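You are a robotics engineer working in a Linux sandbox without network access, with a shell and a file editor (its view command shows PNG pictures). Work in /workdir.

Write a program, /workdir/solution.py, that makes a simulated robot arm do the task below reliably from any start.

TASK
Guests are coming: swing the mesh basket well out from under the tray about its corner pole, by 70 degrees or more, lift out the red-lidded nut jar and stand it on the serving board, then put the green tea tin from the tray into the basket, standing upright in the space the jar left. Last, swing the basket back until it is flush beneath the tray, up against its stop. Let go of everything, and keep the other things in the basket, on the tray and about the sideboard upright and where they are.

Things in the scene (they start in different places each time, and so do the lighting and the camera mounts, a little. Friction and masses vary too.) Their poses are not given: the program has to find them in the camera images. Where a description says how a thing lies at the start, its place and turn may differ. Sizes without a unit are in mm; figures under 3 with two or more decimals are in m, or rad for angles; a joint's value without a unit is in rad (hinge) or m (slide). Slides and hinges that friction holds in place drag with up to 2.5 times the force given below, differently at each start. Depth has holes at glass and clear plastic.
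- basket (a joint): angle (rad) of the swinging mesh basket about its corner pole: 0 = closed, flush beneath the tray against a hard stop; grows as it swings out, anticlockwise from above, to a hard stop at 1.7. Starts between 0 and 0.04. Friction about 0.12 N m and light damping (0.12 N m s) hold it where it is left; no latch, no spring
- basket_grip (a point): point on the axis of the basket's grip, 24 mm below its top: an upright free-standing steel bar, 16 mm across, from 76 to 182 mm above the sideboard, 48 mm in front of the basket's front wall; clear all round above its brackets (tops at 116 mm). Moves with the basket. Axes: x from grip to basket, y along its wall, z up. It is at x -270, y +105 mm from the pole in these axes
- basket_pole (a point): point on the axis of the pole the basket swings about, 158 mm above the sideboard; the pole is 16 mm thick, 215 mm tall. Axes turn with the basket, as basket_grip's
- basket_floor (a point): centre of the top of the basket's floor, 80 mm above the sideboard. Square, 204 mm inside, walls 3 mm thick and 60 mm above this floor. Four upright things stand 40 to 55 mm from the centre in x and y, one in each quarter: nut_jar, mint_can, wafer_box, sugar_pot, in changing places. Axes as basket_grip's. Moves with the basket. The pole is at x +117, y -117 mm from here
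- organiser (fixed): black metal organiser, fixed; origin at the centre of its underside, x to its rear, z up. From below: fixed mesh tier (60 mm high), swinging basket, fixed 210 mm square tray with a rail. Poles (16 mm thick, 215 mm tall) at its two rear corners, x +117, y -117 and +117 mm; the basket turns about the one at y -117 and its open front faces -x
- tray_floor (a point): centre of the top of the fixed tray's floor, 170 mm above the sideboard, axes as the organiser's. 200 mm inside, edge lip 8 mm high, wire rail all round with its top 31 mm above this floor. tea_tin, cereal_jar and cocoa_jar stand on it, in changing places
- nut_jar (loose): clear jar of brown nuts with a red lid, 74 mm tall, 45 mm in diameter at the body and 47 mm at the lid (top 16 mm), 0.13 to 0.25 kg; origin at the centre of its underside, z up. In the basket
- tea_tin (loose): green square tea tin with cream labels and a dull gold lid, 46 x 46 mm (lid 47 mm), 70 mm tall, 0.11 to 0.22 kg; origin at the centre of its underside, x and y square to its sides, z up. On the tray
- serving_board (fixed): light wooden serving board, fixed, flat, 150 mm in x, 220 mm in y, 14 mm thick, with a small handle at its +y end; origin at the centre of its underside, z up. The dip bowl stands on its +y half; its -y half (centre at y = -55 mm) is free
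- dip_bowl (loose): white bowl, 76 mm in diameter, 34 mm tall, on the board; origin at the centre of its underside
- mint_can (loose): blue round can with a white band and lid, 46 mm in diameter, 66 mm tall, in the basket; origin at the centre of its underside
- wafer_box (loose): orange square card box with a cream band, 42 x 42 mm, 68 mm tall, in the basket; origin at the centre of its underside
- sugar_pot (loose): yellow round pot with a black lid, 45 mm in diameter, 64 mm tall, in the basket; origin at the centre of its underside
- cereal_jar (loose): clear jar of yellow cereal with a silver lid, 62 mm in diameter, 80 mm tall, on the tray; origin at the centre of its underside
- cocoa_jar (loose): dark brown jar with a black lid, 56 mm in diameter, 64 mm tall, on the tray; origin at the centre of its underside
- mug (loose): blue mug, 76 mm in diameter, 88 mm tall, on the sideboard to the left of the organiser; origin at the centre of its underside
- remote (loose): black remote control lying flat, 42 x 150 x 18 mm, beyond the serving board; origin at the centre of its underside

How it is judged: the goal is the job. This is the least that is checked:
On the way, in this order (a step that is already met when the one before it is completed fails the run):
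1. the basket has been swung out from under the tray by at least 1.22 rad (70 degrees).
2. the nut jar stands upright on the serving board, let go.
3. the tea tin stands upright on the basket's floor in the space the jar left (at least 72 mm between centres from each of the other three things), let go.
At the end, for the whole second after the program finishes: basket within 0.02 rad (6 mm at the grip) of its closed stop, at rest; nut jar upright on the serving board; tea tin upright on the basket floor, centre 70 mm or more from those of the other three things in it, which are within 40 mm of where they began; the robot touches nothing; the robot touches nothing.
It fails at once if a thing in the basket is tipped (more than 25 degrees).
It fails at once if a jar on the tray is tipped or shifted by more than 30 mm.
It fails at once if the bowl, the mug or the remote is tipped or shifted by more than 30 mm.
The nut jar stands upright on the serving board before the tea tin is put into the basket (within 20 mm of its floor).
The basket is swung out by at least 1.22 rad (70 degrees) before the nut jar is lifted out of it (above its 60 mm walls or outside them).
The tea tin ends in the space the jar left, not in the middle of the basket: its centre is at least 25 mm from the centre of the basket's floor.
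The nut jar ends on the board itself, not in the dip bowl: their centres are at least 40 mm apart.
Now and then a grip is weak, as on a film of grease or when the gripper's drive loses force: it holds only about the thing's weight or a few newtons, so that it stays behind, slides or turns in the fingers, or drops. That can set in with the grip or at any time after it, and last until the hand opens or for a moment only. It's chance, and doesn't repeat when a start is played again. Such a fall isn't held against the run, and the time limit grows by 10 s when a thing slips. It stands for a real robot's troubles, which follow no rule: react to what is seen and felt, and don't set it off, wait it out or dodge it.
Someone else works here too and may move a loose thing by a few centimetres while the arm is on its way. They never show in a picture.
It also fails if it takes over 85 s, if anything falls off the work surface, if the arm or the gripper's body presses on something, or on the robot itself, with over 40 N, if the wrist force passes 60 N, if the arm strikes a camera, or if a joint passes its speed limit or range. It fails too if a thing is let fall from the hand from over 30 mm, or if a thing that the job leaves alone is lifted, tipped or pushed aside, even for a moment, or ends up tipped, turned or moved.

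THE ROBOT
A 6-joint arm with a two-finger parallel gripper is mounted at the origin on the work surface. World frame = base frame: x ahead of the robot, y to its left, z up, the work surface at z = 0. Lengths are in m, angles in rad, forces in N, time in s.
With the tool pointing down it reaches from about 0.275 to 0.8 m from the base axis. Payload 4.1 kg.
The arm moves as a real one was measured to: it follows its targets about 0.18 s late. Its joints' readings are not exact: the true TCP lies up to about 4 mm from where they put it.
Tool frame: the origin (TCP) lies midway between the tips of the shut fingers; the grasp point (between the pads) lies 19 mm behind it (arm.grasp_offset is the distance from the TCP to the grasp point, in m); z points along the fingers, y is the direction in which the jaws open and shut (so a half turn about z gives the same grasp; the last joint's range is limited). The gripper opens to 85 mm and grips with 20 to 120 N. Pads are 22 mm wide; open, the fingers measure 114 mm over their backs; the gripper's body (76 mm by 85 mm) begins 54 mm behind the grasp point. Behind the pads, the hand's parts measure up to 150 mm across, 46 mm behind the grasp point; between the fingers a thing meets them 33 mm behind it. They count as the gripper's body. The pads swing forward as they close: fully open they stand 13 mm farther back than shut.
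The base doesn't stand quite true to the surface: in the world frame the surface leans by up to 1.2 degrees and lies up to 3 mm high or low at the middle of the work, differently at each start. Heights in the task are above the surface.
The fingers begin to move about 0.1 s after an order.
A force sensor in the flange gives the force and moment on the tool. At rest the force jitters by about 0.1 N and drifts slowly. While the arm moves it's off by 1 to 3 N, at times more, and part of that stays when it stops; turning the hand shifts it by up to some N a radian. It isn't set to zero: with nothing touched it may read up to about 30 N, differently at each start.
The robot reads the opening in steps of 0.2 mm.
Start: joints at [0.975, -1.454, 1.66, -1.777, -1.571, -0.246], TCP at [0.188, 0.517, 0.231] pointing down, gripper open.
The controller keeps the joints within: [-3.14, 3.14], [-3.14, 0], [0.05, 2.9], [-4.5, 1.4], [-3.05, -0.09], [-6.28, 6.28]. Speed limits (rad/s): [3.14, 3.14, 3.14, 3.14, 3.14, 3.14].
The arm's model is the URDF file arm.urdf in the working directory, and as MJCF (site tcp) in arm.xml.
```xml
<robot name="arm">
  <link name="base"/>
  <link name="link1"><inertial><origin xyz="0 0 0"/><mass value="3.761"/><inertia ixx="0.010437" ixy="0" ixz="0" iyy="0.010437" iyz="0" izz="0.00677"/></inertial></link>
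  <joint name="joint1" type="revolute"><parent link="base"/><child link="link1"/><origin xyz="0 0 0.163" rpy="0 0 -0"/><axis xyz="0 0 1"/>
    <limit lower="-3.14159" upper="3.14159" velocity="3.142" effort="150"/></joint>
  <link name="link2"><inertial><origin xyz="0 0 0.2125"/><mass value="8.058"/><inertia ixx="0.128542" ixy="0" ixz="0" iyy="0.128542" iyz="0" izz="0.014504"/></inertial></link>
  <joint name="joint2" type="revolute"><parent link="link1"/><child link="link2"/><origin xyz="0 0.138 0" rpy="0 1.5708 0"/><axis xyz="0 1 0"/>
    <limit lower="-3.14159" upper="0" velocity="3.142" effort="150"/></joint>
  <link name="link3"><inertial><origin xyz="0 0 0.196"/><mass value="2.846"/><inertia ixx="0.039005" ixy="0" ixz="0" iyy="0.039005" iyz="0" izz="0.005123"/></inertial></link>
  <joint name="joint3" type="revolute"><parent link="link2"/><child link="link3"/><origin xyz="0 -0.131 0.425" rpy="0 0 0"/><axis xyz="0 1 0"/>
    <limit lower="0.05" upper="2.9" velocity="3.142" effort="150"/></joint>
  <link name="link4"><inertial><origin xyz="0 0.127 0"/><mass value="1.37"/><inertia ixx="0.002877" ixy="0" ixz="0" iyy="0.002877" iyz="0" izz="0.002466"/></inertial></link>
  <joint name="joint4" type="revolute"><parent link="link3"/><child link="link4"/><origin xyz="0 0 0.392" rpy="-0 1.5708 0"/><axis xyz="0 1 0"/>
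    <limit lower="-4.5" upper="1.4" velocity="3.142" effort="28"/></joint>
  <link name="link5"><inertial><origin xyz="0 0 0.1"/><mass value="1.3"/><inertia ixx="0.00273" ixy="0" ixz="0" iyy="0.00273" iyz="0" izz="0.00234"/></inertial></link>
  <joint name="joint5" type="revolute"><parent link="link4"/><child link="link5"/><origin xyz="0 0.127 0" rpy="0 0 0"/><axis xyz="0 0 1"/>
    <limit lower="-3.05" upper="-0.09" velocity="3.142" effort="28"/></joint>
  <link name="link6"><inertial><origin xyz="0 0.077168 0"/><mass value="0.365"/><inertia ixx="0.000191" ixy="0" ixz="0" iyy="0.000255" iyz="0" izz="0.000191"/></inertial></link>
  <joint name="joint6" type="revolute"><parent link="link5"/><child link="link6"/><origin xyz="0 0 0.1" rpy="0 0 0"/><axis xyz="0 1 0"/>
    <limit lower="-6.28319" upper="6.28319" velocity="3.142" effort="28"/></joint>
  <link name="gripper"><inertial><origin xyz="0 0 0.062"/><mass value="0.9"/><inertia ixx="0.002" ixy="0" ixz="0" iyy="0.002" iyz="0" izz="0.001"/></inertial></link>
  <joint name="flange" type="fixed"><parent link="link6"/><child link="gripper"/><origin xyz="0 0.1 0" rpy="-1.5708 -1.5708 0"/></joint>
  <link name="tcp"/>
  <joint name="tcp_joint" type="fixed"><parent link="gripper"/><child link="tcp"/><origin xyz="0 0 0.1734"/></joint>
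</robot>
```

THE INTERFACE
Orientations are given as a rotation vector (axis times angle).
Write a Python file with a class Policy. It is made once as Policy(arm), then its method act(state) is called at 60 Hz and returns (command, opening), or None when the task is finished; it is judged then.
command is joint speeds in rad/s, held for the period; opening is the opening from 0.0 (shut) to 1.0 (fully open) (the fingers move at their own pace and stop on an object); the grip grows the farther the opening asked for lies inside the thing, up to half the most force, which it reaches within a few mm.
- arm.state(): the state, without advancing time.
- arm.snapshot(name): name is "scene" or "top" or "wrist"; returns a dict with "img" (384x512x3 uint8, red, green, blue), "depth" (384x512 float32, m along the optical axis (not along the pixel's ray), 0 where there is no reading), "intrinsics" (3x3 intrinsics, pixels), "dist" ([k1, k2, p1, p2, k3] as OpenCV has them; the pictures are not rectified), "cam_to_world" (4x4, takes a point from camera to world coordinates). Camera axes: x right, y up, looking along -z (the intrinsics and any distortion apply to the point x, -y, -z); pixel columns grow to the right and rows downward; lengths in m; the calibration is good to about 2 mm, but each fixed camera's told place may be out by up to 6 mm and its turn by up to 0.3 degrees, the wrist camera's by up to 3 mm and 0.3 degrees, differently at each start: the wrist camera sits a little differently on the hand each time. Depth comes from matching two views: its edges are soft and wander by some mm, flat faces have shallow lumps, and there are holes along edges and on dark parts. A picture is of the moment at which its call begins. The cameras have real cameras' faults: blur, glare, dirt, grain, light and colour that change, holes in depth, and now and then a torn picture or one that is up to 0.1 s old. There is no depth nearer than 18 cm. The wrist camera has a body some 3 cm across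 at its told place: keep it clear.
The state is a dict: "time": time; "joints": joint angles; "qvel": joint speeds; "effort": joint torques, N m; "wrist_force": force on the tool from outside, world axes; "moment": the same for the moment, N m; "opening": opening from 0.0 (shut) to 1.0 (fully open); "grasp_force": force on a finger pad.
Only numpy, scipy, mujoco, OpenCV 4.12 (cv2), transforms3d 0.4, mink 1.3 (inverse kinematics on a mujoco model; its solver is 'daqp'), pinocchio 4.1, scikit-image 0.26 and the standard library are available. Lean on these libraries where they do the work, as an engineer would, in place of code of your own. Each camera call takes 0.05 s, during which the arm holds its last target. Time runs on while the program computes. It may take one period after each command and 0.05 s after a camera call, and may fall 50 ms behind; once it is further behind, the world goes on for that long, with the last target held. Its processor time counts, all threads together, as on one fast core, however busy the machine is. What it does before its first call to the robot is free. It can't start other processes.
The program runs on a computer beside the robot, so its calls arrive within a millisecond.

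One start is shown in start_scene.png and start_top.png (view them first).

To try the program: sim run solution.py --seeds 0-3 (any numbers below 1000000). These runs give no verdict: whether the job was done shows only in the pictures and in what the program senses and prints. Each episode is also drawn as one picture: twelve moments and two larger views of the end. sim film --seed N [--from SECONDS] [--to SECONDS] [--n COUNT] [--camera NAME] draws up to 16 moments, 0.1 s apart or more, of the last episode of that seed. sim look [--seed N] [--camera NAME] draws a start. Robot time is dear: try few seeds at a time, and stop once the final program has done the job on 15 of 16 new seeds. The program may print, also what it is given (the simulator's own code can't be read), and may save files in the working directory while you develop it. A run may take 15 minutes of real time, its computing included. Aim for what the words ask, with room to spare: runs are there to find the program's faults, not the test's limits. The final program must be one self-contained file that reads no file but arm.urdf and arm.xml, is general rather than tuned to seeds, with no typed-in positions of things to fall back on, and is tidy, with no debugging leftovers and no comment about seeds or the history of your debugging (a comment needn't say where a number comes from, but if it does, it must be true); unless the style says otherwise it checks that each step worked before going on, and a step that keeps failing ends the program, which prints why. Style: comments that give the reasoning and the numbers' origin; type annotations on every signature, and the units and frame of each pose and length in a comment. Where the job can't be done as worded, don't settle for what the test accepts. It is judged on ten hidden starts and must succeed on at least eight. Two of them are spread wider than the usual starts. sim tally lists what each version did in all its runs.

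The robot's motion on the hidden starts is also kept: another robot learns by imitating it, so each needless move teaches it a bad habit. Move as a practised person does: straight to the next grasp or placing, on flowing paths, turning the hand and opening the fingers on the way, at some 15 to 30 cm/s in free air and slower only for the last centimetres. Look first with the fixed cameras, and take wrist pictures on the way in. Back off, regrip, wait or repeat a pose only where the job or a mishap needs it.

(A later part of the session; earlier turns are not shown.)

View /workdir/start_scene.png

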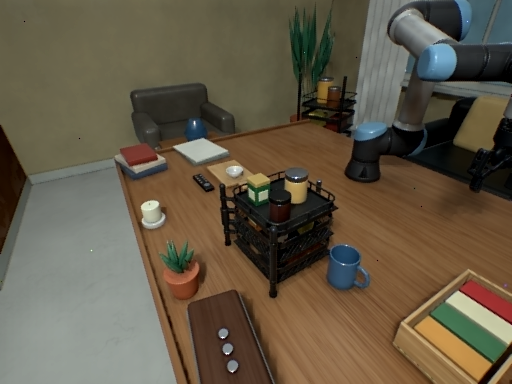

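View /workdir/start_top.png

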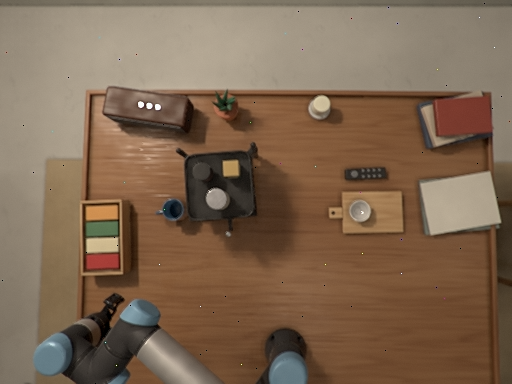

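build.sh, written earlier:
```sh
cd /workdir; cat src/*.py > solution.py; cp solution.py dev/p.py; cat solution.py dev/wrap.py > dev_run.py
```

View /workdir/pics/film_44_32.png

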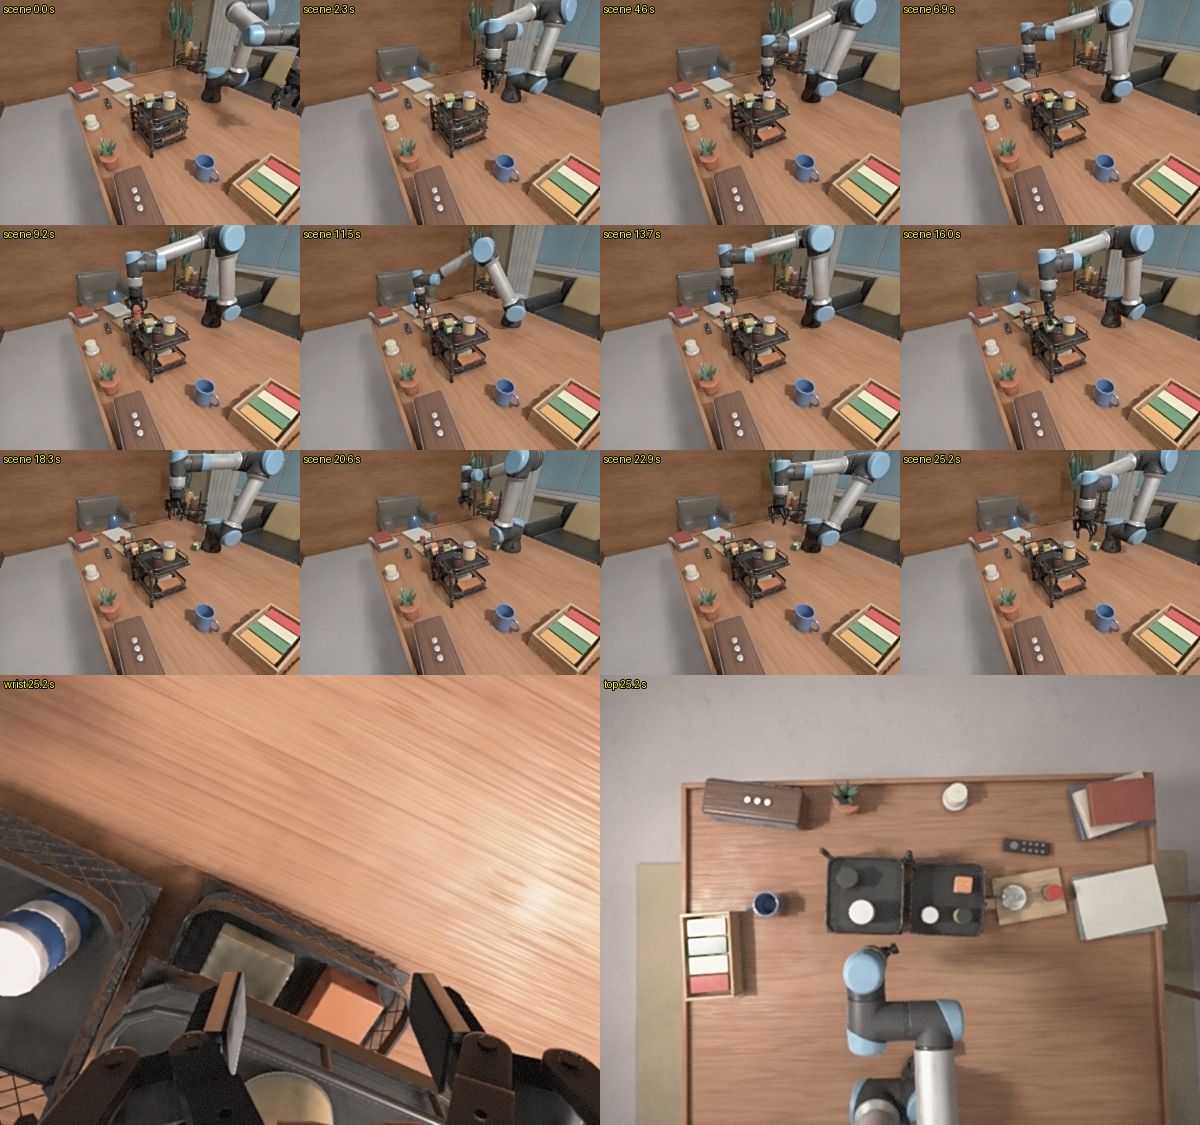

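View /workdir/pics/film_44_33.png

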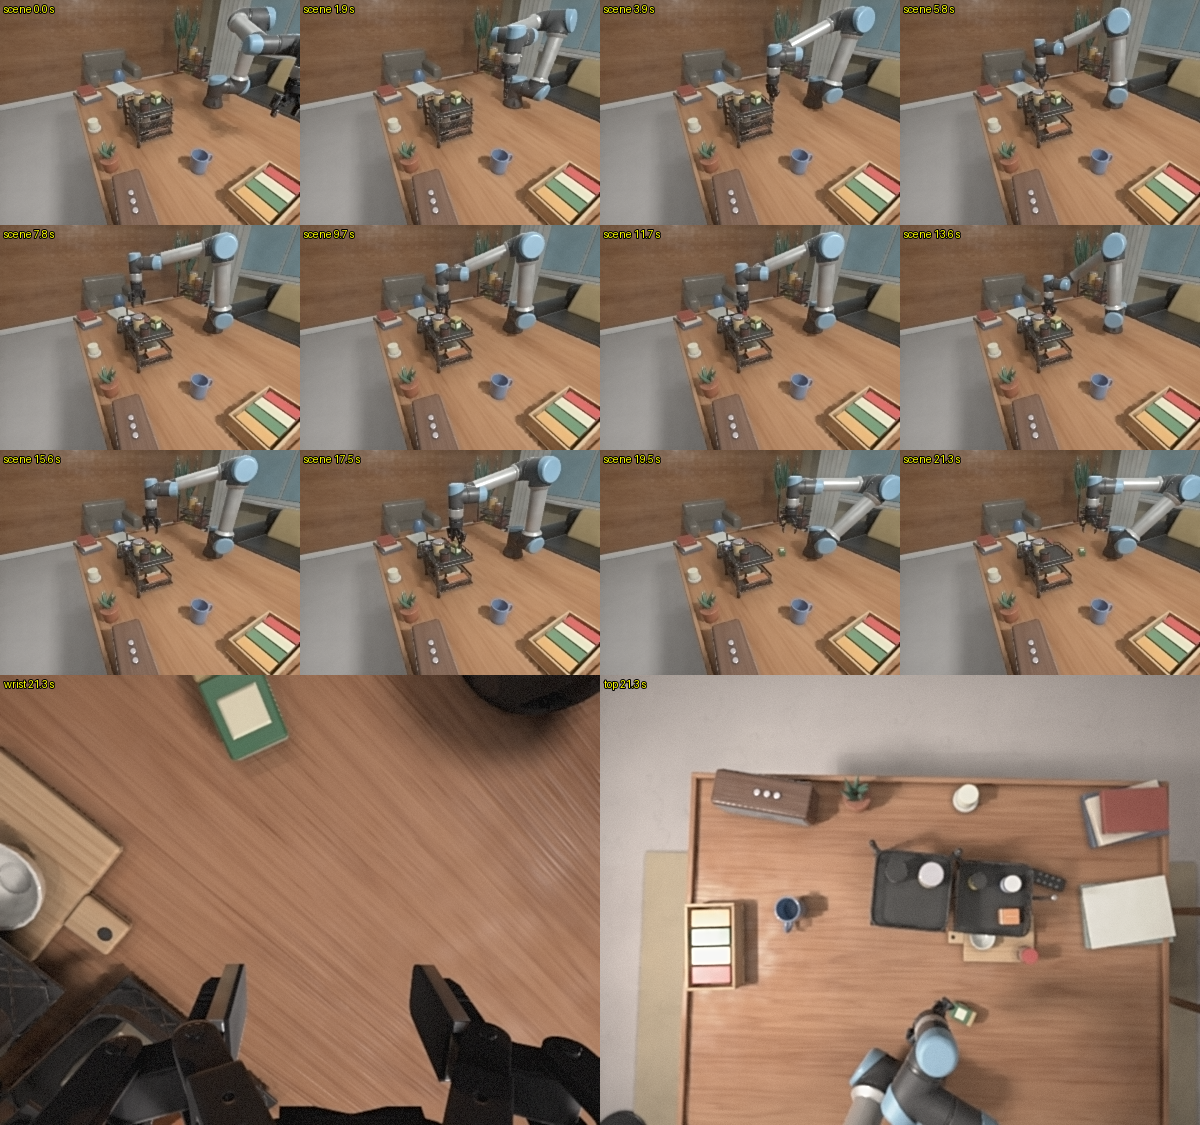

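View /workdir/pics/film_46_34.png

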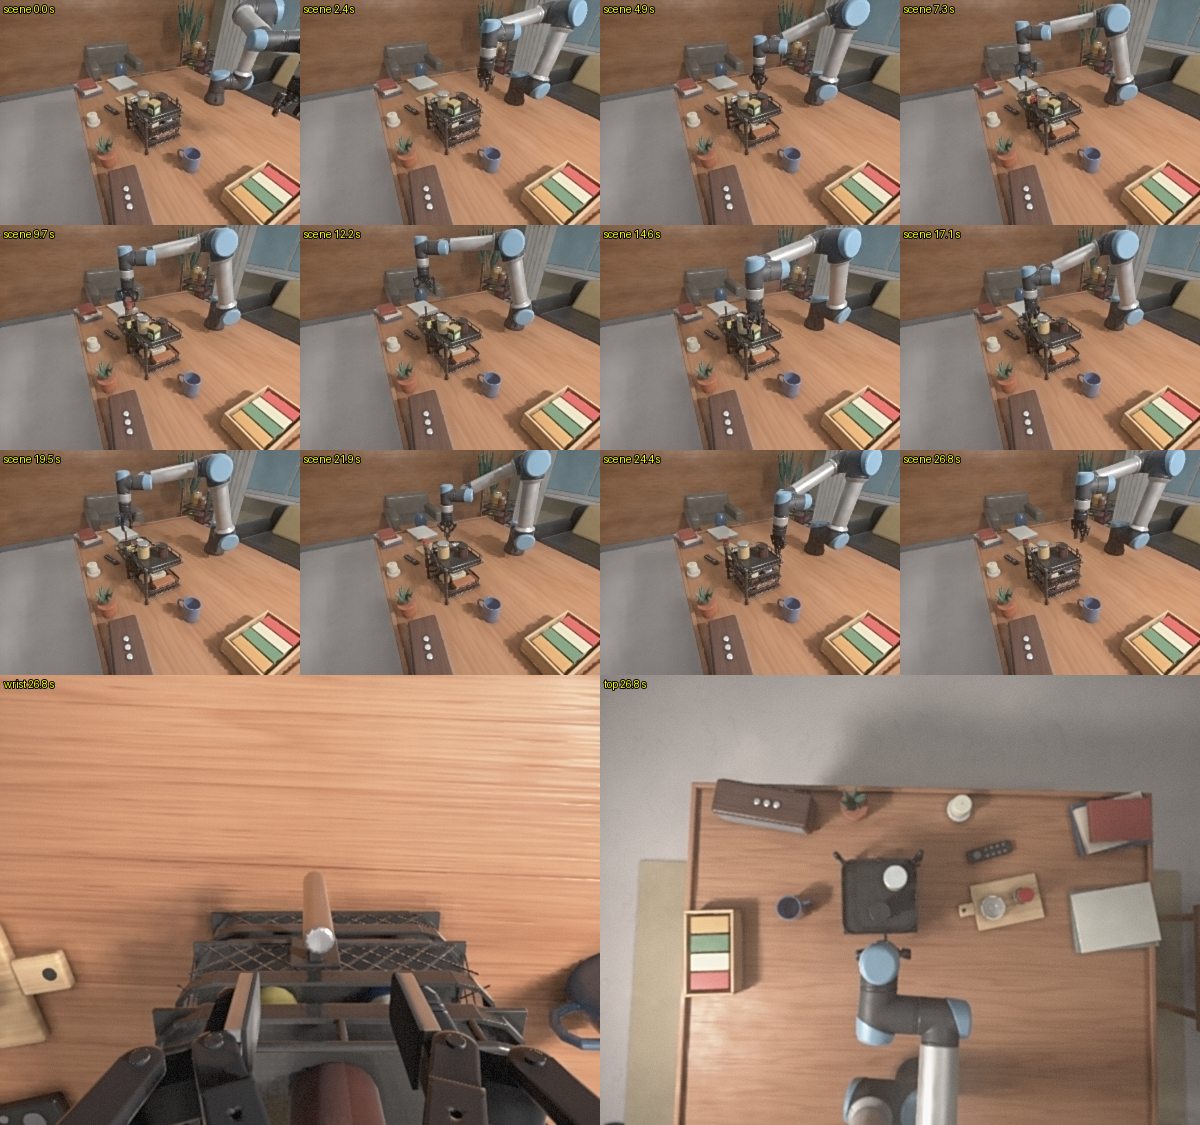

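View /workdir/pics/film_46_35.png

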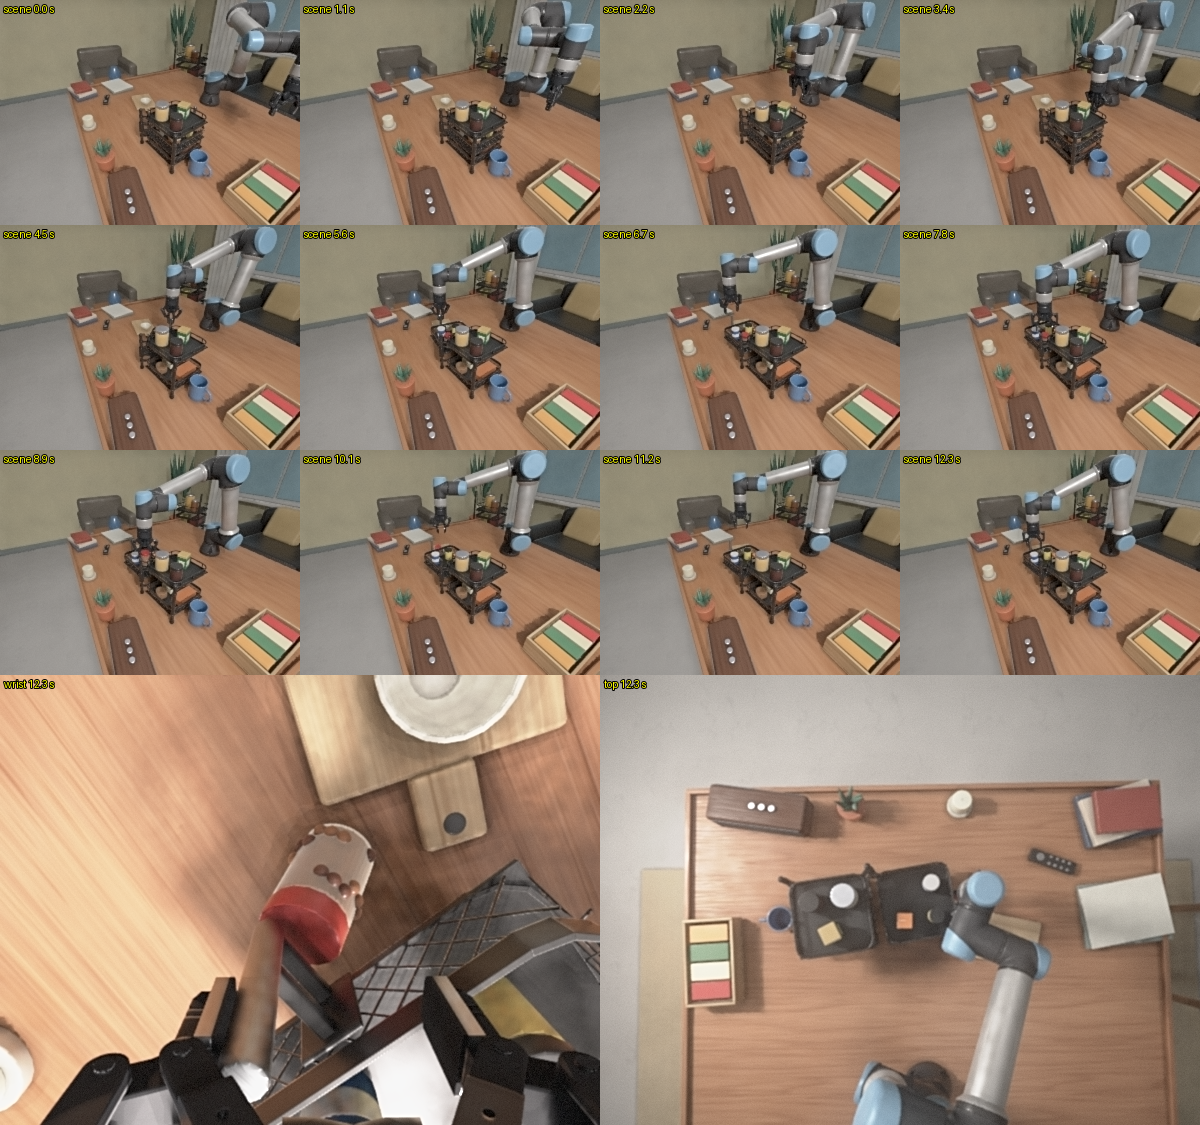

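```bash
cd /workdir; PYTHONPATH=dev python - <<'E'
from sub import *
sub('src/d_job.py',
('''        if clearance(grasp[None], hand_boxes(gap), scene.posts())[0] < 0.002:
            raise Failure(f"the {kind.name} lies where the fingers have no room")
''',''),
('''        return poses[np.argmin(10 * np.exp(-room / 0.006) + np.abs(options - now) + 0.75 * np.abs(options - last))]
''','''        best = np.argmin(10 * np.exp(-room / 0.006) + np.abs(options - now) + 0.75 * np.abs(options - last))
        if room[best] < -0.003:  # more than the boxes and posts are oversize
            raise Failure(f"the hand has no room at x {position[0]:.3f}, y {position[1]:.3f} m")
        return poses[best]
'''),
("scene.posts(without=position))","scene.posts(without=position))"),
)
sub('src/bb_things.py',
('''        """All that the hand must keep clear of, as posts, but for a thing at (x, y) `without`."""
        posts, organiser = self.round_posts(), self.organiser
        if without is not None:
            posts = posts[np.linalg.norm(posts[:, :2] - without[:2], axis=1) > 0.02]
        return np.vstack([posts, fence(''','''        """All that the hand must keep clear of, as posts, but for the jar or the tin if it is at `without`."""
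        organiser = self.organiser
        return np.vstack([self.round_posts(without), fence('''),
("def round_posts(self) -> Array:","def round_posts(self, without: Optional[Array] = None) -> Array:"),
("        posts += [np.r_[top.centre[:2], 0.028, top.centre[2]] for top in self.things.values()]\n",
 "        posts += [np.r_[top.centre[:2], 0.028, top.centre[2]] for top in self.things.values()\n                  if without is None or length((top.centre - without)[:2]) > 0.02]\n"))
E
export LC_ALL=C; bash build.sh; (cat dev_run.py; echo 'DROP={"tea tin":1.5};MOVE={}'; cat dev/inject.py; cat <<'E'
_c3=Job.carry
def _carry3(s,kind,goal,*a,**k):
    if kind.name in DROP: goal=np.r_[0.25,-0.45,0.032,goal[3],0]
    yield from _c3(s,kind,goal,*a,**k)
Job.carry=_carry3
E
) > dev_inj2.py; sed -i 's/"tea tin":1.5/"tea tin":2.3/' dev_inj2.py; sim run dev_inj2.py --seeds 32;  sim run dev_inj2.py --seeds 20
```

```text
seed 32: ran (43.39 s, 0.11 s of it while the program computed)
  peaks (forces smoothed over 0.04 s; joint_speed as a share of its limit): {'wrist_N': 29.4, 'joint_speed': 0.52}
  printed:
    18.3 s: the tea tin slipped out of the fingers; trying again.
    Done after 42.0 s.
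    LOG /workdir/data/run_9594132008.pkl
    bas:[-2, -9, 0] bas:[0, 0, 0] |swung False 1.578 (first 0.024)| rel z145.7 h230/13mm nut:[3, 1, 2] nut:[-1, 1, 0] h230/36mm f174 f173 rel z55.0 h161/6mm tea:[3, 2, 1] tea:[0, 0, 0] h230/11mm f178 rel z147.6 h247/69mm h212/245mm rel z16.9 rel z37.7 h212/227mm tea:[4, 4, 0] tea:[0, 0, 0] h230/11mm f176 f177 rel z114.9 bas:[-1, 0, 3] bas:[0, 0, 0] |swung True -0.001 (first 0.024)| rel z144.6 bas:[0, 0, -42]
seed 32 drawn, picture: /workdir/pics/film_47_32.png
1 run
seed 20: ran (42.61 s, 0.09 s of it while the program computed)
  peaks (forces smoothed over 0.04 s; joint_speed as a share of its limit): {'wrist_N': 31.42, 'joint_speed': 0.64}
  printed:
    17.8 s: the tea tin slipped out of the fingers; trying again.
    Done after 41.3 s.
    LOG /workdir/data/run_9636557087.pkl
    bas:[0, 7, -2] bas:[0, 0, 0] |swung False 1.577 (first 0.026)| rel z143.2 h235/12mm nut:[-1, -4, -1] nut:[0, 2, 0] h235/40mm f172 f172 rel z51.0 h264/12mm tea:[0, 0, 2] tea:[0, 0, 0] h270/8mm f178 rel z143.0 h179/106mm h218/226mm rel z12.7 rel z32.7 h218/208mm tea:[4, 5, 0] tea:[0, 0, 0] h220/11mm f178 f174 rel z117.1 bas:[-1, 0, 0] bas:[0, -1, 0] |swung True 0.012 (first 0.026)| rel z144.1 bas:[0, 1, -42]
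seed 20 drawn, picture: /workdir/pics/film_48_20.png
1 run
```

```bash
cd /workdir; cat > dev/t7.py <<'E'
import glob,pickle
from p import *
np.set_printoptions(precision=0,suppress=True,linewidth=170)
rays=None
for f in sorted(glob.glob('data/run_*')):
    L,S=pickle.load(open(f,'rb'));T=[x[3] for x in S if x[0]=='top']
    if len(T)<6: continue
    if rays is None: rays=pixel_rays(T[0])
    s=merge_shots(T[:3]);tb=fit_table(make_view(s,rays,np.eye(4)));v0=make_view(s,rays,tb);sc=Scene(v0)
    t0=sc.things[TEA_TIN].centre;v=make_view(T[4],rays,tb);sc.see_tray(v)
    sc.angle=1.58;tops=sc.basket_tops(make_view(T[3],rays,tb))
    b=find_bowl(make_view(T[5],rays,tb),sc.board)
    print(f[-14:],(sc.things[TEA_TIN].centre-t0)*1000,None if b is None else (b-sc.bowl)*1000, np.abs(sc.from_basket_centre(np.array([t.centre for t in tops]))).ravel()*1000 if tops else '')
E
python dev/t7.py; sed -n '1,/^def arch/p' solution.py; sed -n '/^    def stand_up/,$p' solution.py; awk 'length>125{print FILENAME": "FNR": "length}' solution.py; python -m pyflakes solution.py
```

```text
7917806804.pkl [0. 0. 0.] None [49. 50. 47. 46. 45. 49. 47. 46.]
7920198075.pkl [3. 1. 0.] None [43. 45. 48. 45. 41. 50. 51. 49.]
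7923148626.pkl [ 0. -0.  0.] None [38. 48. 48. 43. 52. 50. 46. 41.]
7938474107.pkl [ 0. -1.  0.] None [45. 47. 50. 48. 46. 44. 46. 43.]
9064167863.pkl [1. 1. 0.] [ 1. -2.] 
9183556733.pkl [-0.  1.  0.] None [47. 51. 44. 45. 52. 48. 49. 48.]
9215836756.pkl [1. 2. 0.] None [46. 50. 46. 47. 47. 47. 46. 44.]
9264317823.pkl [1. 0. 0.] None [44. 44. 48. 46. 48. 47. 45. 42.]
9264960124.pkl [2. 1. 0.] None [49. 44. 41. 53. 52. 50. 46. 44.]
9266705006.pkl [1. 0. 0.] None [47. 49. 51. 47. 42. 43. 50. 44.]
9268234049.pkl [1. 1. 0.] None [50. 46. 52. 51. 42. 53. 43. 42.]
9281635795.pkl [-1. -0.  0.] [ 1. -0.] 
9290326866.pkl [ 1. -1.  0.] None 
9292610918.pkl [-1. -1.  0.] None [39. 56. 50. 45. 56. 49. 44. 42.]
9292983461.pkl [0. 1. 0.] None [40. 51. 48. 43. 45. 42. 52. 48.]
9434902001.pkl [-0. -1.  0.] None [50. 51. 49. 44. 45. 42. 43. 52.]
9435795587.pkl [-2. -0.  0.] None [44. 43. 50. 44. 50. 49. 41. 53.]
9437594173.pkl [0. 0. 0.] None [52. 49. 51. 45. 39. 52. 44. 42.]
9437685189.pkl [-2.  1.  0.] None [47. 44. 42. 45. 49. 48. 49. 43.]
9470771982.pkl [-0.  0.  0.] None [43. 41. 47. 43. 45. 51. 52. 50.]
9479864975.pkl [-2.  1.  0.] None [51. 45. 48. 44. 48. 50. 47. 50.]
9515369814.pkl [1. 1. 0.] None [50. 42. 46. 50. 47. 49. 46. 43.]
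9594132008.pkl [-1.  1.  0.] None [47. 46. 42. 40. 45. 49. 50. 49.]
9636557087.pkl [-0.  0.  0.] None [45. 47. 48. 46. 48. 47. 45. 45.]
"""Swing the basket out, move the nut jar to the board and the tea tin into the basket, swing it shut.

Units are m, rad, N and s throughout. Two frames are used:
  world  the robot's base frame;
  table  the world frame leaned and shifted so that z = 0 is the sideboard's top.
A position is in the table frame unless its comment says otherwise. A hand pose is
(x, y, z, heading, pitch): the TCP, the direction of the tool's x axis (the wrist camera's side)
about the table's z, and the lean about the jaws' axis (0 = fingers straight down).

The job is written as generators that yield one command per control period.
"""
from __future__ import annotations

from collections import deque
from dataclasses import dataclass, replace
from enum import IntEnum
from typing import Any, Callable, Generator, Optional, Sequence

import cv2
import mink
import mujoco
import numpy as np
from scipy.optimize import least_squares, linear_sum_assignment
from scipy.spatial.transform import Rotation

cv2.setNumThreads(1)  # the processor time of all threads is charged, so more of them gain nothing

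Array = np.ndarray
Command = tuple[Array, float]  # joint speeds (rad/s), opening (0 shut to 1 open)
Steps = Generator[Command, None, Any]

# The scene, from the task's description (m). Heights are above the sideboard.
POLE_IN_ORGANISER = np.array([0.117, -0.117])  # the hinge pole, organiser axes
GRIP_FROM_POLE = np.array([-0.270, 0.105])  # basket axes
FLOOR_FROM_POLE = np.array([-0.117, 0.117])  # centre of the basket's floor, basket axes
GRIP_TOP, BAR_WIDTH, POLE_TOP = 0.182, 0.016, 0.215
BASKET_FLOOR, BASKET_RIM, BASKET_HALF = 0.080, 0.140, 0.102
TRAY_FLOOR, TRAY_RAIL, TRAY_HALF = 0.170, 0.201, 0.105
BOARD_TOP, BOARD_HALF = 0.014, np.array([0.075, 0.110])
BOWL_RADIUS, BOWL_TOP = 0.038, 0.048
LID_WIDTH = 0.047  # of both the nut jar and the tea tin

# The robot, from its description.
PERIOD, SHUTTER = 1 / 60, 0.05  # s: one command, one camera call
STROKE = 0.085  # m between the open pads


class Failure(Exception):
    """A step kept failing; the message says which and why."""


class Stage(IntEnum):
    OPEN = 0
    JAR = 1
    TIN = 2
    SHUT = 3


class Mishap(Exception):
    """A check failed, and the job has to be taken up again from `stage`."""

    def __init__(self, stage: Stage, what: str) -> None:
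        super().__init__(what)
        self.stage = stage


def turn(angle: float) -> Array:
    """The 2 x 2 matrix of an anticlockwise turn by `angle` (rad)."""
    return np.array([[np.cos(angle), -np.sin(angle)], [np.sin(angle), np.cos(angle)]])


def direction(angle: float) -> Array:
    """The level unit vector (x, y) at `angle` (rad) from the x axis."""
    return np.array([np.cos(angle), np.sin(angle)])


def bearing(vector: Array) -> float:
    """The angle (rad) of a vector's (x, y) part from the x axis."""
    return float(np.arctan2(vector[1], vector[0]))


def wrap(angle: float, period: float = 2 * np.pi) -> float:
    """`angle` (rad) brought to within half a `period` of zero."""
    return (angle + period / 2) % period - period / 2


def length(vector: Array) -> float:
    return float(np.linalg.norm(vector))


def within(points: Array, centre: Array, yaw: float, half: Sequence[float]) -> Array:
    """Which `points` (..., 2 or 3) lie over a rectangle with half sizes `half` (m), turned by `yaw`."""
    x, y = points[..., 0] - float(centre[0]), points[..., 1] - float(centre[1])
    cos, sin = direction(yaw).tolist()
    return (np.abs(cos * x + sin * y) < half[0]) & (np.abs(cos * y - sin * x) < half[1])


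# ---------------------------------------------------------------- seeing

@dataclass
class View:
    """One picture with a 3-D point for each pixel."""
    points: Array  # rows x columns x 3, m, table frame; NaN where there is no depth
    colour: Array  # rows x columns x 3, red, green, blue
    eye: Array  # 4 x 4, camera to table
    rays: Array  # rows x columns x 3, camera frame, scaled to 1 m of depth

    @property
    def height(self) -> Array:
        return self.points[..., 2]

    def near(self, xy: Array, radius: float) -> Array:
        """Mask of the pixels whose points lie within `radius` (m) of the upright line at `xy`."""
        return (self.points[..., 0] - float(xy[0])) ** 2 + (self.points[..., 1] - float(xy[1])) ** 2 < radius ** 2

    def towards(self, point: Array, radius: float) -> Array:
        """Mask of the pixels whose rays pass within `radius` (m) of `point`, whatever they meet."""
        x, y, z = ((point - self.eye[:3, 3]) @ self.eye[:3, :3]).tolist()
        return (self.rays[..., 0] * z + x) ** 2 + (self.rays[..., 1] * z + y) ** 2 < radius ** 2

    def on_level(self, mask: Array, height: float) -> Array:
        """(x, y) at which the rays of the pixels in `mask` cross `height` (m); needs no depth."""
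        rays = self.rays[mask] @ self.eye[:3, :3].T
        return self.eye[:2, 3] + rays[:, :2] * ((height - self.eye[2, 3]) / rays[:, 2:])

    def pixel_size(self, height: float) -> float:
        """The width (m) that a pixel covers at `height`, for a camera that looks about straight down."""
        return float((self.eye[2, 3] - height) * np.ptp(self.rays[..., 0][len(self.rays) // 2]) / self.rays.shape[1])


def pixel_rays(shot: dict) -> Array:
    """Each pixel's undistorted ray in the camera frame (x right, y up, looking along -z)."""
    rows, columns = shot["depth"].shape
    pixels = np.mgrid[:columns, :rows].T.reshape(-1, 1, 2).astype(np.float32)
    flat = cv2.undistortPoints(pixels, np.asarray(shot["intrinsics"]), np.asarray(shot["dist"], float))
    flat = flat.reshape(rows, columns, 2)
    return np.dstack([flat[..., 0], -flat[..., 1], -np.ones((rows, columns), np.float32)])


def make_view(shot: dict, rays: Array, table: Array) -> View:
    """Lift a snapshot into the table frame; `table` is 4 x 4, table to world."""
    eye = np.linalg.inv(table) @ shot["cam_to_world"]
    depth = np.where(shot["depth"] > 0, shot["depth"], np.nan).astype(np.float32)
    return View(cv2.transform(rays * depth[..., None], eye[:3]), shot["img"], eye, rays)


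def merge_shots(shots: Sequence[dict]) -> dict:
    """The pixelwise median of three snapshots of a still scene: less grain, and no torn picture."""
    def median(key: str) -> Array:
        a, b, c = (shot[key] for shot in shots)
        return np.maximum(np.minimum(a, b), np.minimum(np.maximum(a, b), c))
    return {**shots[0], "img": median("img"), "depth": median("depth")}


def fit_table(world_view: View) -> Array:
    """The table frame (4 x 4, table to world) from a view whose points are in the world frame."""
    points = world_view.points[::3, ::3].reshape(-1, 3).astype(float)
    # A lean of 1.2 degrees and the camera's error keep the surface within 3 cm of z = 0 in reach.
    points = points[(np.abs(points[:, 2]) < 0.03) & (np.hypot(points[:, 0], points[:, 1]) < 0.9)]
    if len(points) < 500:
        raise Failure("the sideboard's top is not in the picture")
    basis = np.c_[points[:, :2], np.ones(len(points))]
    inliers = np.ones(len(points), bool)
    for band in (0.015, 0.010, 0.007, 0.005, 0.005, 0.005):  # m; narrowing sheds the flat things on it
        plane = np.linalg.lstsq(basis[inliers], points[inliers, 2], rcond=None)[0]
        inliers = np.abs(basis @ plane - points[:, 2]) < band
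    table = np.eye(4)
    table[:3, :3] = Rotation.from_rotvec([plane[1], -plane[0], 0.0]).as_matrix()
    table[2, 3] = plane[2]
    return table


def regions(mask: Array, least: int, trim: int = 1) -> list[Array]:
    """Masks of the connected parts of `mask` with at least `least` pixels, largest first.

    Small holes are filled, and whatever is thinner than `trim` pixels is cut off beforehand.
    """
    mask = mask.astype(np.uint8)
    for operation, size in ((cv2.MORPH_CLOSE, max(3, trim // 2 | 1)), (cv2.MORPH_OPEN, trim)):
        mask = cv2.morphologyEx(mask, operation, cv2.getStructuringElement(cv2.MORPH_ELLIPSE, (size, size)))
    _, labels, stats, _ = cv2.connectedComponentsWithStats(mask, connectivity=4)
    areas = stats[1:, cv2.CC_STAT_AREA]
    return [labels == i + 1 for i in np.argsort(-areas)[:12] if areas[i] >= least]


@dataclass
class Organiser:
    pole: Array  # (x, y) of the hinge pole, m
    yaw: float  # rad, of the organiser's x axis (towards its rear)

    @property
    def centre(self) -> Array:
        return self.pole - turn(self.yaw) @ POLE_IN_ORGANISER

    def on_basket(self, from_pole: Array, angle: float) -> Array:
        """(x, y) of a point given from the pole in basket axes, with the basket out by `angle`."""
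        return self.pole + turn(self.yaw + angle) @ from_pole

    def angle_of(self, grip: Array) -> float:
        """How far out (rad) the basket is when its grip is at (x, y) `grip`."""
        return wrap(bearing(grip[:2] - self.pole) - bearing(GRIP_FROM_POLE) - self.yaw)


def find_bar(view: View, guess: Array, top: float, reach: float) -> Optional[Array]:
    """(x, y, z) of the top of an upright 16 mm bar about `top` high, within `reach` of `guess`."""
    points = view.points[view.near(guess, reach) & (np.abs(view.height - top) < 0.02)]
    if len(points) < 4:
        return None
    summit = np.percentile(points[:, 2], 85)
    cap = points[points[:, 2] > summit - 0.008]
    cap = cap[np.linalg.norm(cap[:, :2] - np.median(cap[:, :2], axis=0), axis=1) < 0.012]
    if len(cap) < 3:
        return None
    low, high = np.percentile(cap[:, :2], [10, 90], axis=0)
    return np.r_[(low + high) / 2, summit]


def find_organiser(view: View) -> tuple[Organiser, float]:
    """The organiser and its basket's angle (rad), from above, with the basket nearly shut."""
    for part in regions((view.height > TRAY_FLOOR - 0.015) & (view.height < 0.265), 1500, trim=9):
        points = view.points[part & (view.height > TRAY_FLOOR - 0.015)]
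        centre, sides, degrees = cv2.minAreaRect(points[:, :2].copy())
        flat_share = np.mean(np.abs(points[:, 2] - TRAY_FLOOR) < 0.01)
        if np.abs(np.array(sides) - 2 * TRAY_HALF).max() < 0.025 and flat_share > 0.3:
            break
    else:
        raise Failure("the organiser's tray is not in the top picture")
    centre = np.array(centre)

    # The square leaves four turns open; only one has poles at two corners and the grip opposite.
    corners = np.array([POLE_IN_ORGANISER, POLE_IN_ORGANISER * [1, -1]])
    options = []
    for yaw in np.radians(degrees) + np.pi / 2 * np.arange(4):
        grip = find_bar(view, centre + turn(yaw) @ (POLE_IN_ORGANISER + GRIP_FROM_POLE), GRIP_TOP - 0.005, 0.03)
        poles = [find_bar(view, centre + turn(yaw) @ corner, POLE_TOP, 0.018) for corner in corners]
        options.append((sum(bar is not None for bar in (grip, *poles)), yaw, grip, poles))
    found, yaw, grip, poles = max(options, key=lambda option: option[0])
    if found < 2:
        raise Failure("the basket's grip and the organiser's poles are not in the top picture")

    def misfit(guess: Array) -> Array:
        """Errors (m) of a guess (pole x, pole y, yaw, basket angle) against all that was seen."""
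        model = Organiser(guess[:2], guess[2])
        errors = [model.centre - centre, [TRAY_HALF * (guess[2] - yaw)]]
        if grip is not None:  # else the angle stays in the middle of its range at the start
            errors.append(model.on_basket(GRIP_FROM_POLE, guess[3]) - grip[:2])
        errors += [model.centre + turn(model.yaw) @ corner - pole[:2]
                   for corner, pole in zip(corners, poles) if pole is not None]
        return np.concatenate(errors)

    fit = least_squares(misfit, np.r_[centre + turn(yaw) @ POLE_IN_ORGANISER, yaw, 0.02],
                        loss="soft_l1", f_scale=0.002).x
    return Organiser(fit[:2], wrap(fit[2])), float(fit[3])


def find_basket_angle(view: View, organiser: Organiser) -> float:
    """The basket's angle (rad), good to a few hundredths, from where it hides the sideboard from above."""
    around = view.near(organiser.pole, 0.32) & ~view.near(organiser.pole, 0.06)
    points = view.points[around & (view.height < BASKET_RIM + 0.02)][::3]
    votes = np.where(points[:, 2] > BASKET_FLOOR - 0.015, 1, -1)
    angles = np.arange(0.0, 1.71, 0.02)
    scores = [votes[within(points, organiser.on_basket(FLOOR_FROM_POLE, angle), organiser.yaw + angle, (TRAY_HALF,) * 2)].sum()
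              for angle in angles]
    return float(angles[np.argmax(scores)])


@dataclass
class Board:
    centre: Array  # (x, y), m
    yaw: float  # rad, of its x axis; its +y half carries the bowl


def find_board(view: View) -> tuple[Board, Array]:
    """The serving board and the (x, y) of its bowl, by sliding the board's outline over a height map."""
    cell, cells = 0.005, 360  # the map covers 0.9 m to each side of the base
    points = view.points[(np.abs(view.points[..., :2]) < cell * (cells / 2 - 1)).all(axis=2)]
    index = np.rint(points[:, :2] / cell + cells / 2).astype(int) @ [1, cells]
    total, count = (cv2.blur(np.bincount(index, weights, cells ** 2).reshape(cells, cells).astype(np.float32), (2, 2))
                    for weights in (points[:, 2], None))
    height = np.where(count > 0, total / np.maximum(count, 1e-6), -1.0)
    # Inside the outline the board and its bowl count; in a band around it, the bare sideboard.
    slab = (np.abs(height - BOARD_TOP) < 0.005) + 0.5 * ((height >= BOARD_TOP + 0.005) & (height < BOWL_TOP + 0.01))
    layers = np.dstack([slab, np.abs(height) < 0.006]).astype(np.float32)
    inner = np.rint(2 * BOARD_HALF / cell).astype(int) | 1
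< truncated lines 309-498 >
...truer than the top camera's soft depth."""
        return replace(top, centre=np.r_[top.centre[:2], self.ground(top.centre) + kind.height])

    def see_tray(self, view: View) -> None:
        """Find the tin and the two jars; a picture that shows fewer things than before is ignored."""
        tops = find_tops(view, self.over_tray(view.points, 0.1) & (view.height > TRAY_RAIL + 0.017) & (view.height < 0.27))
        if len(tops) > len(self.tray_jars):
            tin = max(tops, key=lambda top: likeness(top, TEA_TIN, TRAY_FLOOR))
            self.tray_jars = [top for top in tops if top is not tin]
            self.things[TEA_TIN] = self.standing(tin, TEA_TIN)

    def basket_tops(self, view: View) -> list[Top]:
        return find_tops(view, self.over_basket(view.points, 0.094) & (view.height > 0.125) & (view.height < 0.17))

    def from_basket_centre(self, places: Array) -> Array:
        """`places` (n x 3) as (x, y) from the centre of the basket's floor, in basket axes."""
        return (places - self.in_basket(np.zeros(2)))[:, :2] @ turn(self.organiser.yaw + self.angle)

    def see_basket(self, view: View) -> None:
        """Find the nut jar and its three neighbours in the open basket, one to each quarter."""
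        tops = self.basket_tops(view)
        if len(tops) < 3:
            raise Mishap(Stage.OPEN, "the things in the basket are not in the top picture")
        places = np.array([self.in_basket(quarter) for quarter in self.QUARTERS])
        quarters, matches = linear_sum_assignment([[length(top.centre - place) for top in tops] for place in places])
        scores = np.full(4, 0.1)  # a lid lost in a hole of the depth beats one that is plainly not red
        for quarter, match in zip(quarters, matches):
            places[quarter], scores[quarter] = tops[match].centre, likeness(tops[match], NUT_JAR, BASKET_FLOOR)
        jar = int(np.argmax(scores))
        self.basket_things, self.space = np.delete(self.from_basket_centre(places), jar, axis=0), self.QUARTERS[jar]
        self.things[NUT_JAR] = self.standing(Top(places[jar]), NUT_JAR)

    def see_space(self, view: View) -> None:
        """With the jar out, look at its neighbours again, and shift the tin's place if one has come close."""
        tops = self.basket_tops(view)
        if len(tops) == 3:
            self.basket_things = self.from_basket_centre(np.array([top.centre for top in tops]))
        steps = (0.048, 0.053, 0.058)  # m from the centre; any farther and the fingers would meet the walls
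        spaces = np.sign(self.space) * np.array([[x, y] for x in steps for y in steps])
        room = np.linalg.norm(spaces[:, None] - self.basket_things, axis=2).min(axis=1)
        self.space = spaces[np.argmax(np.minimum(room, 0.082))]  # 72 mm are asked for; the first that has 10 more

    def destination(self, kind: Kind) -> Array:
        """(x, y, z) of the place on the board or the basket's floor where `kind` is to stand."""
        return self.jar_spot if kind is NUT_JAR else self.in_basket(self.space)

    def is_delivered(self, kind: Kind) -> bool:
        """Whether `kind` stands well enough at its destination to be left alone."""
        place = self.things[kind].centre
        if kind is NUT_JAR:
            return (bool(self.over_board(place, 0.028)) and length(place[:2] - self.bowl) > BOWL_RADIUS + 0.03
                    and self.room_from_swing(place) > 0.005)
        room = min(length((place - self.in_basket(thing))[:2]) for thing in self.basket_things)
        return length((place - self.destination(kind))[:2]) < 0.02 and room > 0.08

    def is_gone(self, view: View, kind: Kind) -> bool:
        """Whether the top camera sees right through the place where the lid of `kind` should be."""
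        lid = self.things[kind].centre
        heights = view.height[view.towards(lid, 0.014)]
        return bool(np.mean(heights < lid[2] - 0.015) > 0.6)

    def is_new(self, view: View) -> Array:
        """Mask of the top picture's pixels that may show a dropped thing: no known one, and not there at first."""
        mask = (view.height > self.first_view.height + 0.02) | self.over_tray(view.points, 0.1)
        for x, y, radius, _ in self.round_posts():
            mask &= ~view.near(np.array([x, y]), radius)
        return mask

    def find_standing(self, view: View, kind: Kind) -> Optional[Top]:
        """A dropped `kind` that stands upright anywhere in the top picture."""
        mask = self.is_new(view) & (np.abs(view.height - self.ground(view.points) - kind.height) < 0.016)
        for top in find_tops(view, mask):
            if likeness(top, kind, self.ground(top.centre)) > 0.0:
                return self.standing(top, kind)
        return None

    def find_fallen(self, view: View, kind: Kind) -> Optional[Fallen]:
        """A dropped `kind` that lies on its side anywhere in the top picture."""
        ground = self.ground(view.points)
        solid = self.is_new(view) & (np.abs(view.height - ground - 0.040) < 0.016)
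        # The jar's clear body is a hole in the depth.
        holes = np.isnan(view.height) & ~np.isnan(self.first_view.height) & (kind is NUT_JAR)
        for part in regions(solid | holes, 120, trim=7):
            if (part & solid).sum() < 25:
                continue
            floor = float(np.median(ground[part & solid]))
            outline = view.on_level(part, floor + 0.03)
            centre, sides, degrees = cv2.minAreaRect(outline.astype(np.float32))
            if abs(min(sides) - LID_WIDTH) > 0.012 or abs(max(sides) - kind.height) > 0.016:
                continue
            colour = view.colour[part].astype(float)
            redness = (colour[:, 0] - colour[:, 1]) / (colour[:, 0] + colour[:, 1] + 1)
            if not np.mean(redness > 0.25 if kind is NUT_JAR else redness < -0.08) > 0.08:  # a red lid, or green sides
                continue
            axis = np.radians(degrees) + (np.pi / 2 if sides[1] > sides[0] else 0.0)
            along = (outline - centre) @ direction(axis)
            # Either lid is redder than its body.
            lid_ahead = redness[along > along.max() - 0.012].mean() > redness[along < along.min() + 0.012].mean()
            return Fallen(np.r_[centre, floor], axis + np.pi * lid_ahead)
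        return None

    def free_patch(self, near: Array) -> Array:
        """(x, y, 0) of the bare patch of sideboard nearest to `near` where the hand can lean 45 degrees."""
        posts = self.posts()
        patches = [0.42 * direction(angle) for angle in np.arange(-1.5, 1.0, 0.1)]  # easy reach, however it leans
        for patch in sorted(patches, key=lambda patch: length(patch - near[:2])):
            bare = np.abs(self.first_view.height[self.first_view.near(patch, 0.11)]) < 0.009
            under_the_lean = posts[:, 3] < np.linalg.norm(posts[:, :2] - patch, axis=1) - 0.11
            if len(bare) > 1500 and bare.mean() > 0.96 and under_the_lean.all():
                return np.r_[patch, 0.0]
        raise Failure("there is no free patch on the sideboard to stand a fallen thing up")

    def round_posts(self, without: Optional[Array] = None) -> Array:
        """Poles, grip and loose things as posts (x, y, radius, top; m), each as big as the biggest of its sort."""
        organiser = self.organiser
        posts = [np.r_[organiser.centre + turn(organiser.yaw) @ (POLE_IN_ORGANISER * [1, side]), 0.010, POLE_TOP]
                 for side in (1, -1)]
        posts.append(np.r_[organiser.on_basket(GRIP_FROM_POLE, self.angle), BAR_WIDTH / 2, GRIP_TOP])
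        posts.append(np.r_[self.bowl, BOWL_RADIUS, BOWL_TOP])
        posts += [np.r_[jar.centre[:2], 0.031, jar.centre[2]] for jar in self.tray_jars]
        posts += [np.r_[self.in_basket(thing)[:2], 0.028, BASKET_FLOOR + 0.068] for thing in self.basket_things]
        posts += [np.r_[top.centre[:2], 0.028, top.centre[2]] for top in self.things.values()
                  if without is None or length((top.centre - without)[:2]) > 0.02]
        return np.array(posts)

    def posts(self, without: Optional[Array] = None) -> Array:
        """All that the hand must keep clear of, as posts, but for the jar or the tin if it is at `without`."""
        organiser = self.organiser
        return np.vstack([self.round_posts(without), fence(organiser.centre, organiser.yaw, TRAY_HALF, TRAY_RAIL),
                          fence(self.in_basket(np.zeros(2))[:2], organiser.yaw + self.angle, BASKET_HALF + 0.002, BASKET_RIM)])


# ---------------------------------------------------------------- moving

CRUISE, LIFT, SWING, DESCENT = 0.28, 0.20, 0.20, 0.11  # m/s
# The arm is stiff and late: a touch was seen to peak at 1 to 2 N for each mm/s, and the wrist's limit is 60 N.
FEEL, CREEP = 0.022, 0.010  # m/s
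ACCELERATION = 0.9  # m/s^2, about a tenth of gravity, so nothing slides or tips in the swinging basket
# Path length counts 0.14 m for a radian of the hand's turn, which holds it to 2 rad/s at CRUISE.
POSE_SCALE = np.array([1.0, 1.0, 1.0, 0.14, 0.14])
GRASP_DEPTH = 0.038  # m from a thing's top down to the TCP; the palm, 52 mm above the TCP, stays 14 mm clear


@dataclass
class Route:
    """A densely sampled path of hand poses with the fastest speed at each."""
    poses: Array  # n x 5
    along: Array  # n, m of path from the start
    speeds: Array  # n, m/s

    @classmethod
    def through(cls, poses: Array, limits: Array) -> Route:
        """Through `poses`, within `limits` (m/s), and braking in time for bends and for the end."""
        keep = np.r_[True, np.linalg.norm(np.diff(poses * POSE_SCALE, axis=0), axis=1) > 1e-7]
        poses, speeds = poses[keep], limits[keep]
        strides = np.diff(poses * POSE_SCALE, axis=0)
        gaps = np.linalg.norm(strides, axis=1)
        bend = np.linalg.norm(np.diff(strides / gaps[:, None], axis=0), axis=1) * 2 / (gaps[1:] + gaps[:-1])  # 1/m
        speeds[1:-1] = np.minimum(speeds[1:-1], np.sqrt(2 * ACCELERATION / (bend + 1e-9)))
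        speeds[-1] = 0.0
        along = np.r_[0.0, np.cumsum(gaps)]
        run_up = 2 * ACCELERATION * along
        squares = np.minimum.accumulate((speeds ** 2 + run_up)[::-1])[::-1] - run_up
        return cls(poses, along, np.sqrt(np.maximum(squares, 0.0)))

    @classmethod
    def line(cls, start: Array, end: Array, speed: float) -> Route:
        return cls.through(np.linspace(start, end, 80), np.full(80, speed))

    def eased(self, stretch: float, speed: float) -> Route:
        """The same path, with its last `stretch` (m) taken at no more than `speed` (m/s)."""
        ending = self.along > self.along[-1] - stretch - 1e-6
        return Route.through(self.poses, np.where(ending, np.minimum(self.speeds, speed), self.speeds))

    def at(self, along: float) -> Array:
        return np.array([np.interp(along, self.along, column) for column in self.poses.T])


def at_height(pose: Array, z: float) -> Array:
    return np.r_[pose[:2], z, pose[3:]]


def upright_poses(position: Array, headings: Array) -> Array:
    """One hand pose at `position` (x, y, z) for each of `headings` (rad)."""
    return np.c_[np.tile(position, (len(headings), 1)), headings, np.zeros(len(headings))]


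def arch(first: Array, last: Array, rising: bool) -> Array:
    def stand_up(self, kind: Kind, fallen: Fallen) -> Steps:
        """Lay a fallen thing on a free patch, regrip it leaning 45 degrees, and lean over the other way.

        That is a quarter turn with the hand never nearer than 45 degrees to the surface. Returns its Top.
        """
        robot, scene, stage = self.robot, self.scene, STAGE_OF[kind]
        hang = 0.015  # m: the pads reach 4 mm past its axis, and pass over the remote or the board's edge
        gap = STROKE if fallen.centre[2] < BASKET_FLOOR else kind.gap  # only the top camera guides this grasp
        grasp = self.choose_heading(fallen.centre + [0, 0, hang], fallen.foot + np.array([0, np.pi]), hand_boxes(gap))
        robot.gap = gap
        robot.go(plan(robot.pose, grasp, 0.0, 0.07, hand_boxes(gap), scene.posts()))
        yield from robot.run(0.07)
        surface = find_level((yield from robot.look("wrist")), fallen.centre, 0.007)
        robot.aim[2] = 0.0 if surface is None else surface - fallen.centre[2]
        yield from self.descend(stage, kind)
        yield from self.take(kind)

        # It is laid across the line from the base, so that the hand leans to the sides, where there is room.
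        patch = scene.free_patch(fallen.centre)
        goal = self.choose_heading(patch + [0, 0, hang], bearing(patch) + np.array([-0.5, 0.5]) * np.pi, hand_boxes(gap))
        yield from self.carry(kind, goal, hang, upright=False)
        yield from self.let_go(kind.gap)

        # From the lid's side, 17 mm from that end, where the lid's edge still clears the palm.
        heading, side = goal[3], np.sign(np.cos(grasp[3] - fallen.foot))  # side: +1 if the foot is on the camera's
        floor, inset, lean = robot.pose[2] - hang, 0.017, side * np.pi / 4
        pivot = patch[:2] - side * (kind.height / 2 - inset) * direction(heading)
        low, high, upright = floor + 0.028, floor + 0.080, floor + kind.height - inset  # m, of the grasp point
        robot.go(Route.line(robot.pose, robot.leaning(np.r_[pivot, low], heading, -lean), DESCENT))
        yield from robot.run()
        yield from self.take(kind)

        share = np.linspace(0, 1, 60)  # the lift leads the turn, so that the foot swings clear of the surface
        flip = np.array([robot.leaning(np.r_[pivot, z], heading, pitch) for z, pitch in
                         zip(low + (high - low) * (1 - (1 - share) ** 3), -lean * np.cos(np.pi * share))])
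        robot.go(Route.through(flip, np.full(len(flip), 0.14)))
        yield from robot.run(stop=self.dropped)
        yield from robot.wait(0.15)
        # Where along the thing it was taken is known to about 8 mm, and so is the height of the touch.
        down = Route.line(robot.pose, robot.pose - [0, 0, high - upright + 0.012, 0, 0], DESCENT)
        robot.go(down.eased(0.023, CREEP))
        yield from robot.run(stop=lambda: self.dropped() or self.touched())
        lost = self.dropped()
        robot.halt()
        yield from self.let_go(kind.gap)
        robot.go(Route.line(robot.pose, np.r_[pivot, floor + kind.height + 0.04, heading, 0.0], 0.14))
        yield from robot.run()
        if lost:
            raise Mishap(stage, f"the {kind.name} slipped while being stood up")
        return Top(np.r_[pivot, floor + kind.height], heading)


class Policy:
    def __init__(self, arm: Any) -> None:
        self.job = Job(arm)
        self.steps = self.job.run()

    def act(self, state: dict) -> Optional[Command]:
        self.job.robot.sense(state)
        try:
            return next(self.steps, None)
        except Failure as failure:
            print(f"Stopped: {failure}.")
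            return None
solution.py: 262: 127
solution.py: 470: 128
solution.py: 603: 127
solution.py: 1116: 132
```

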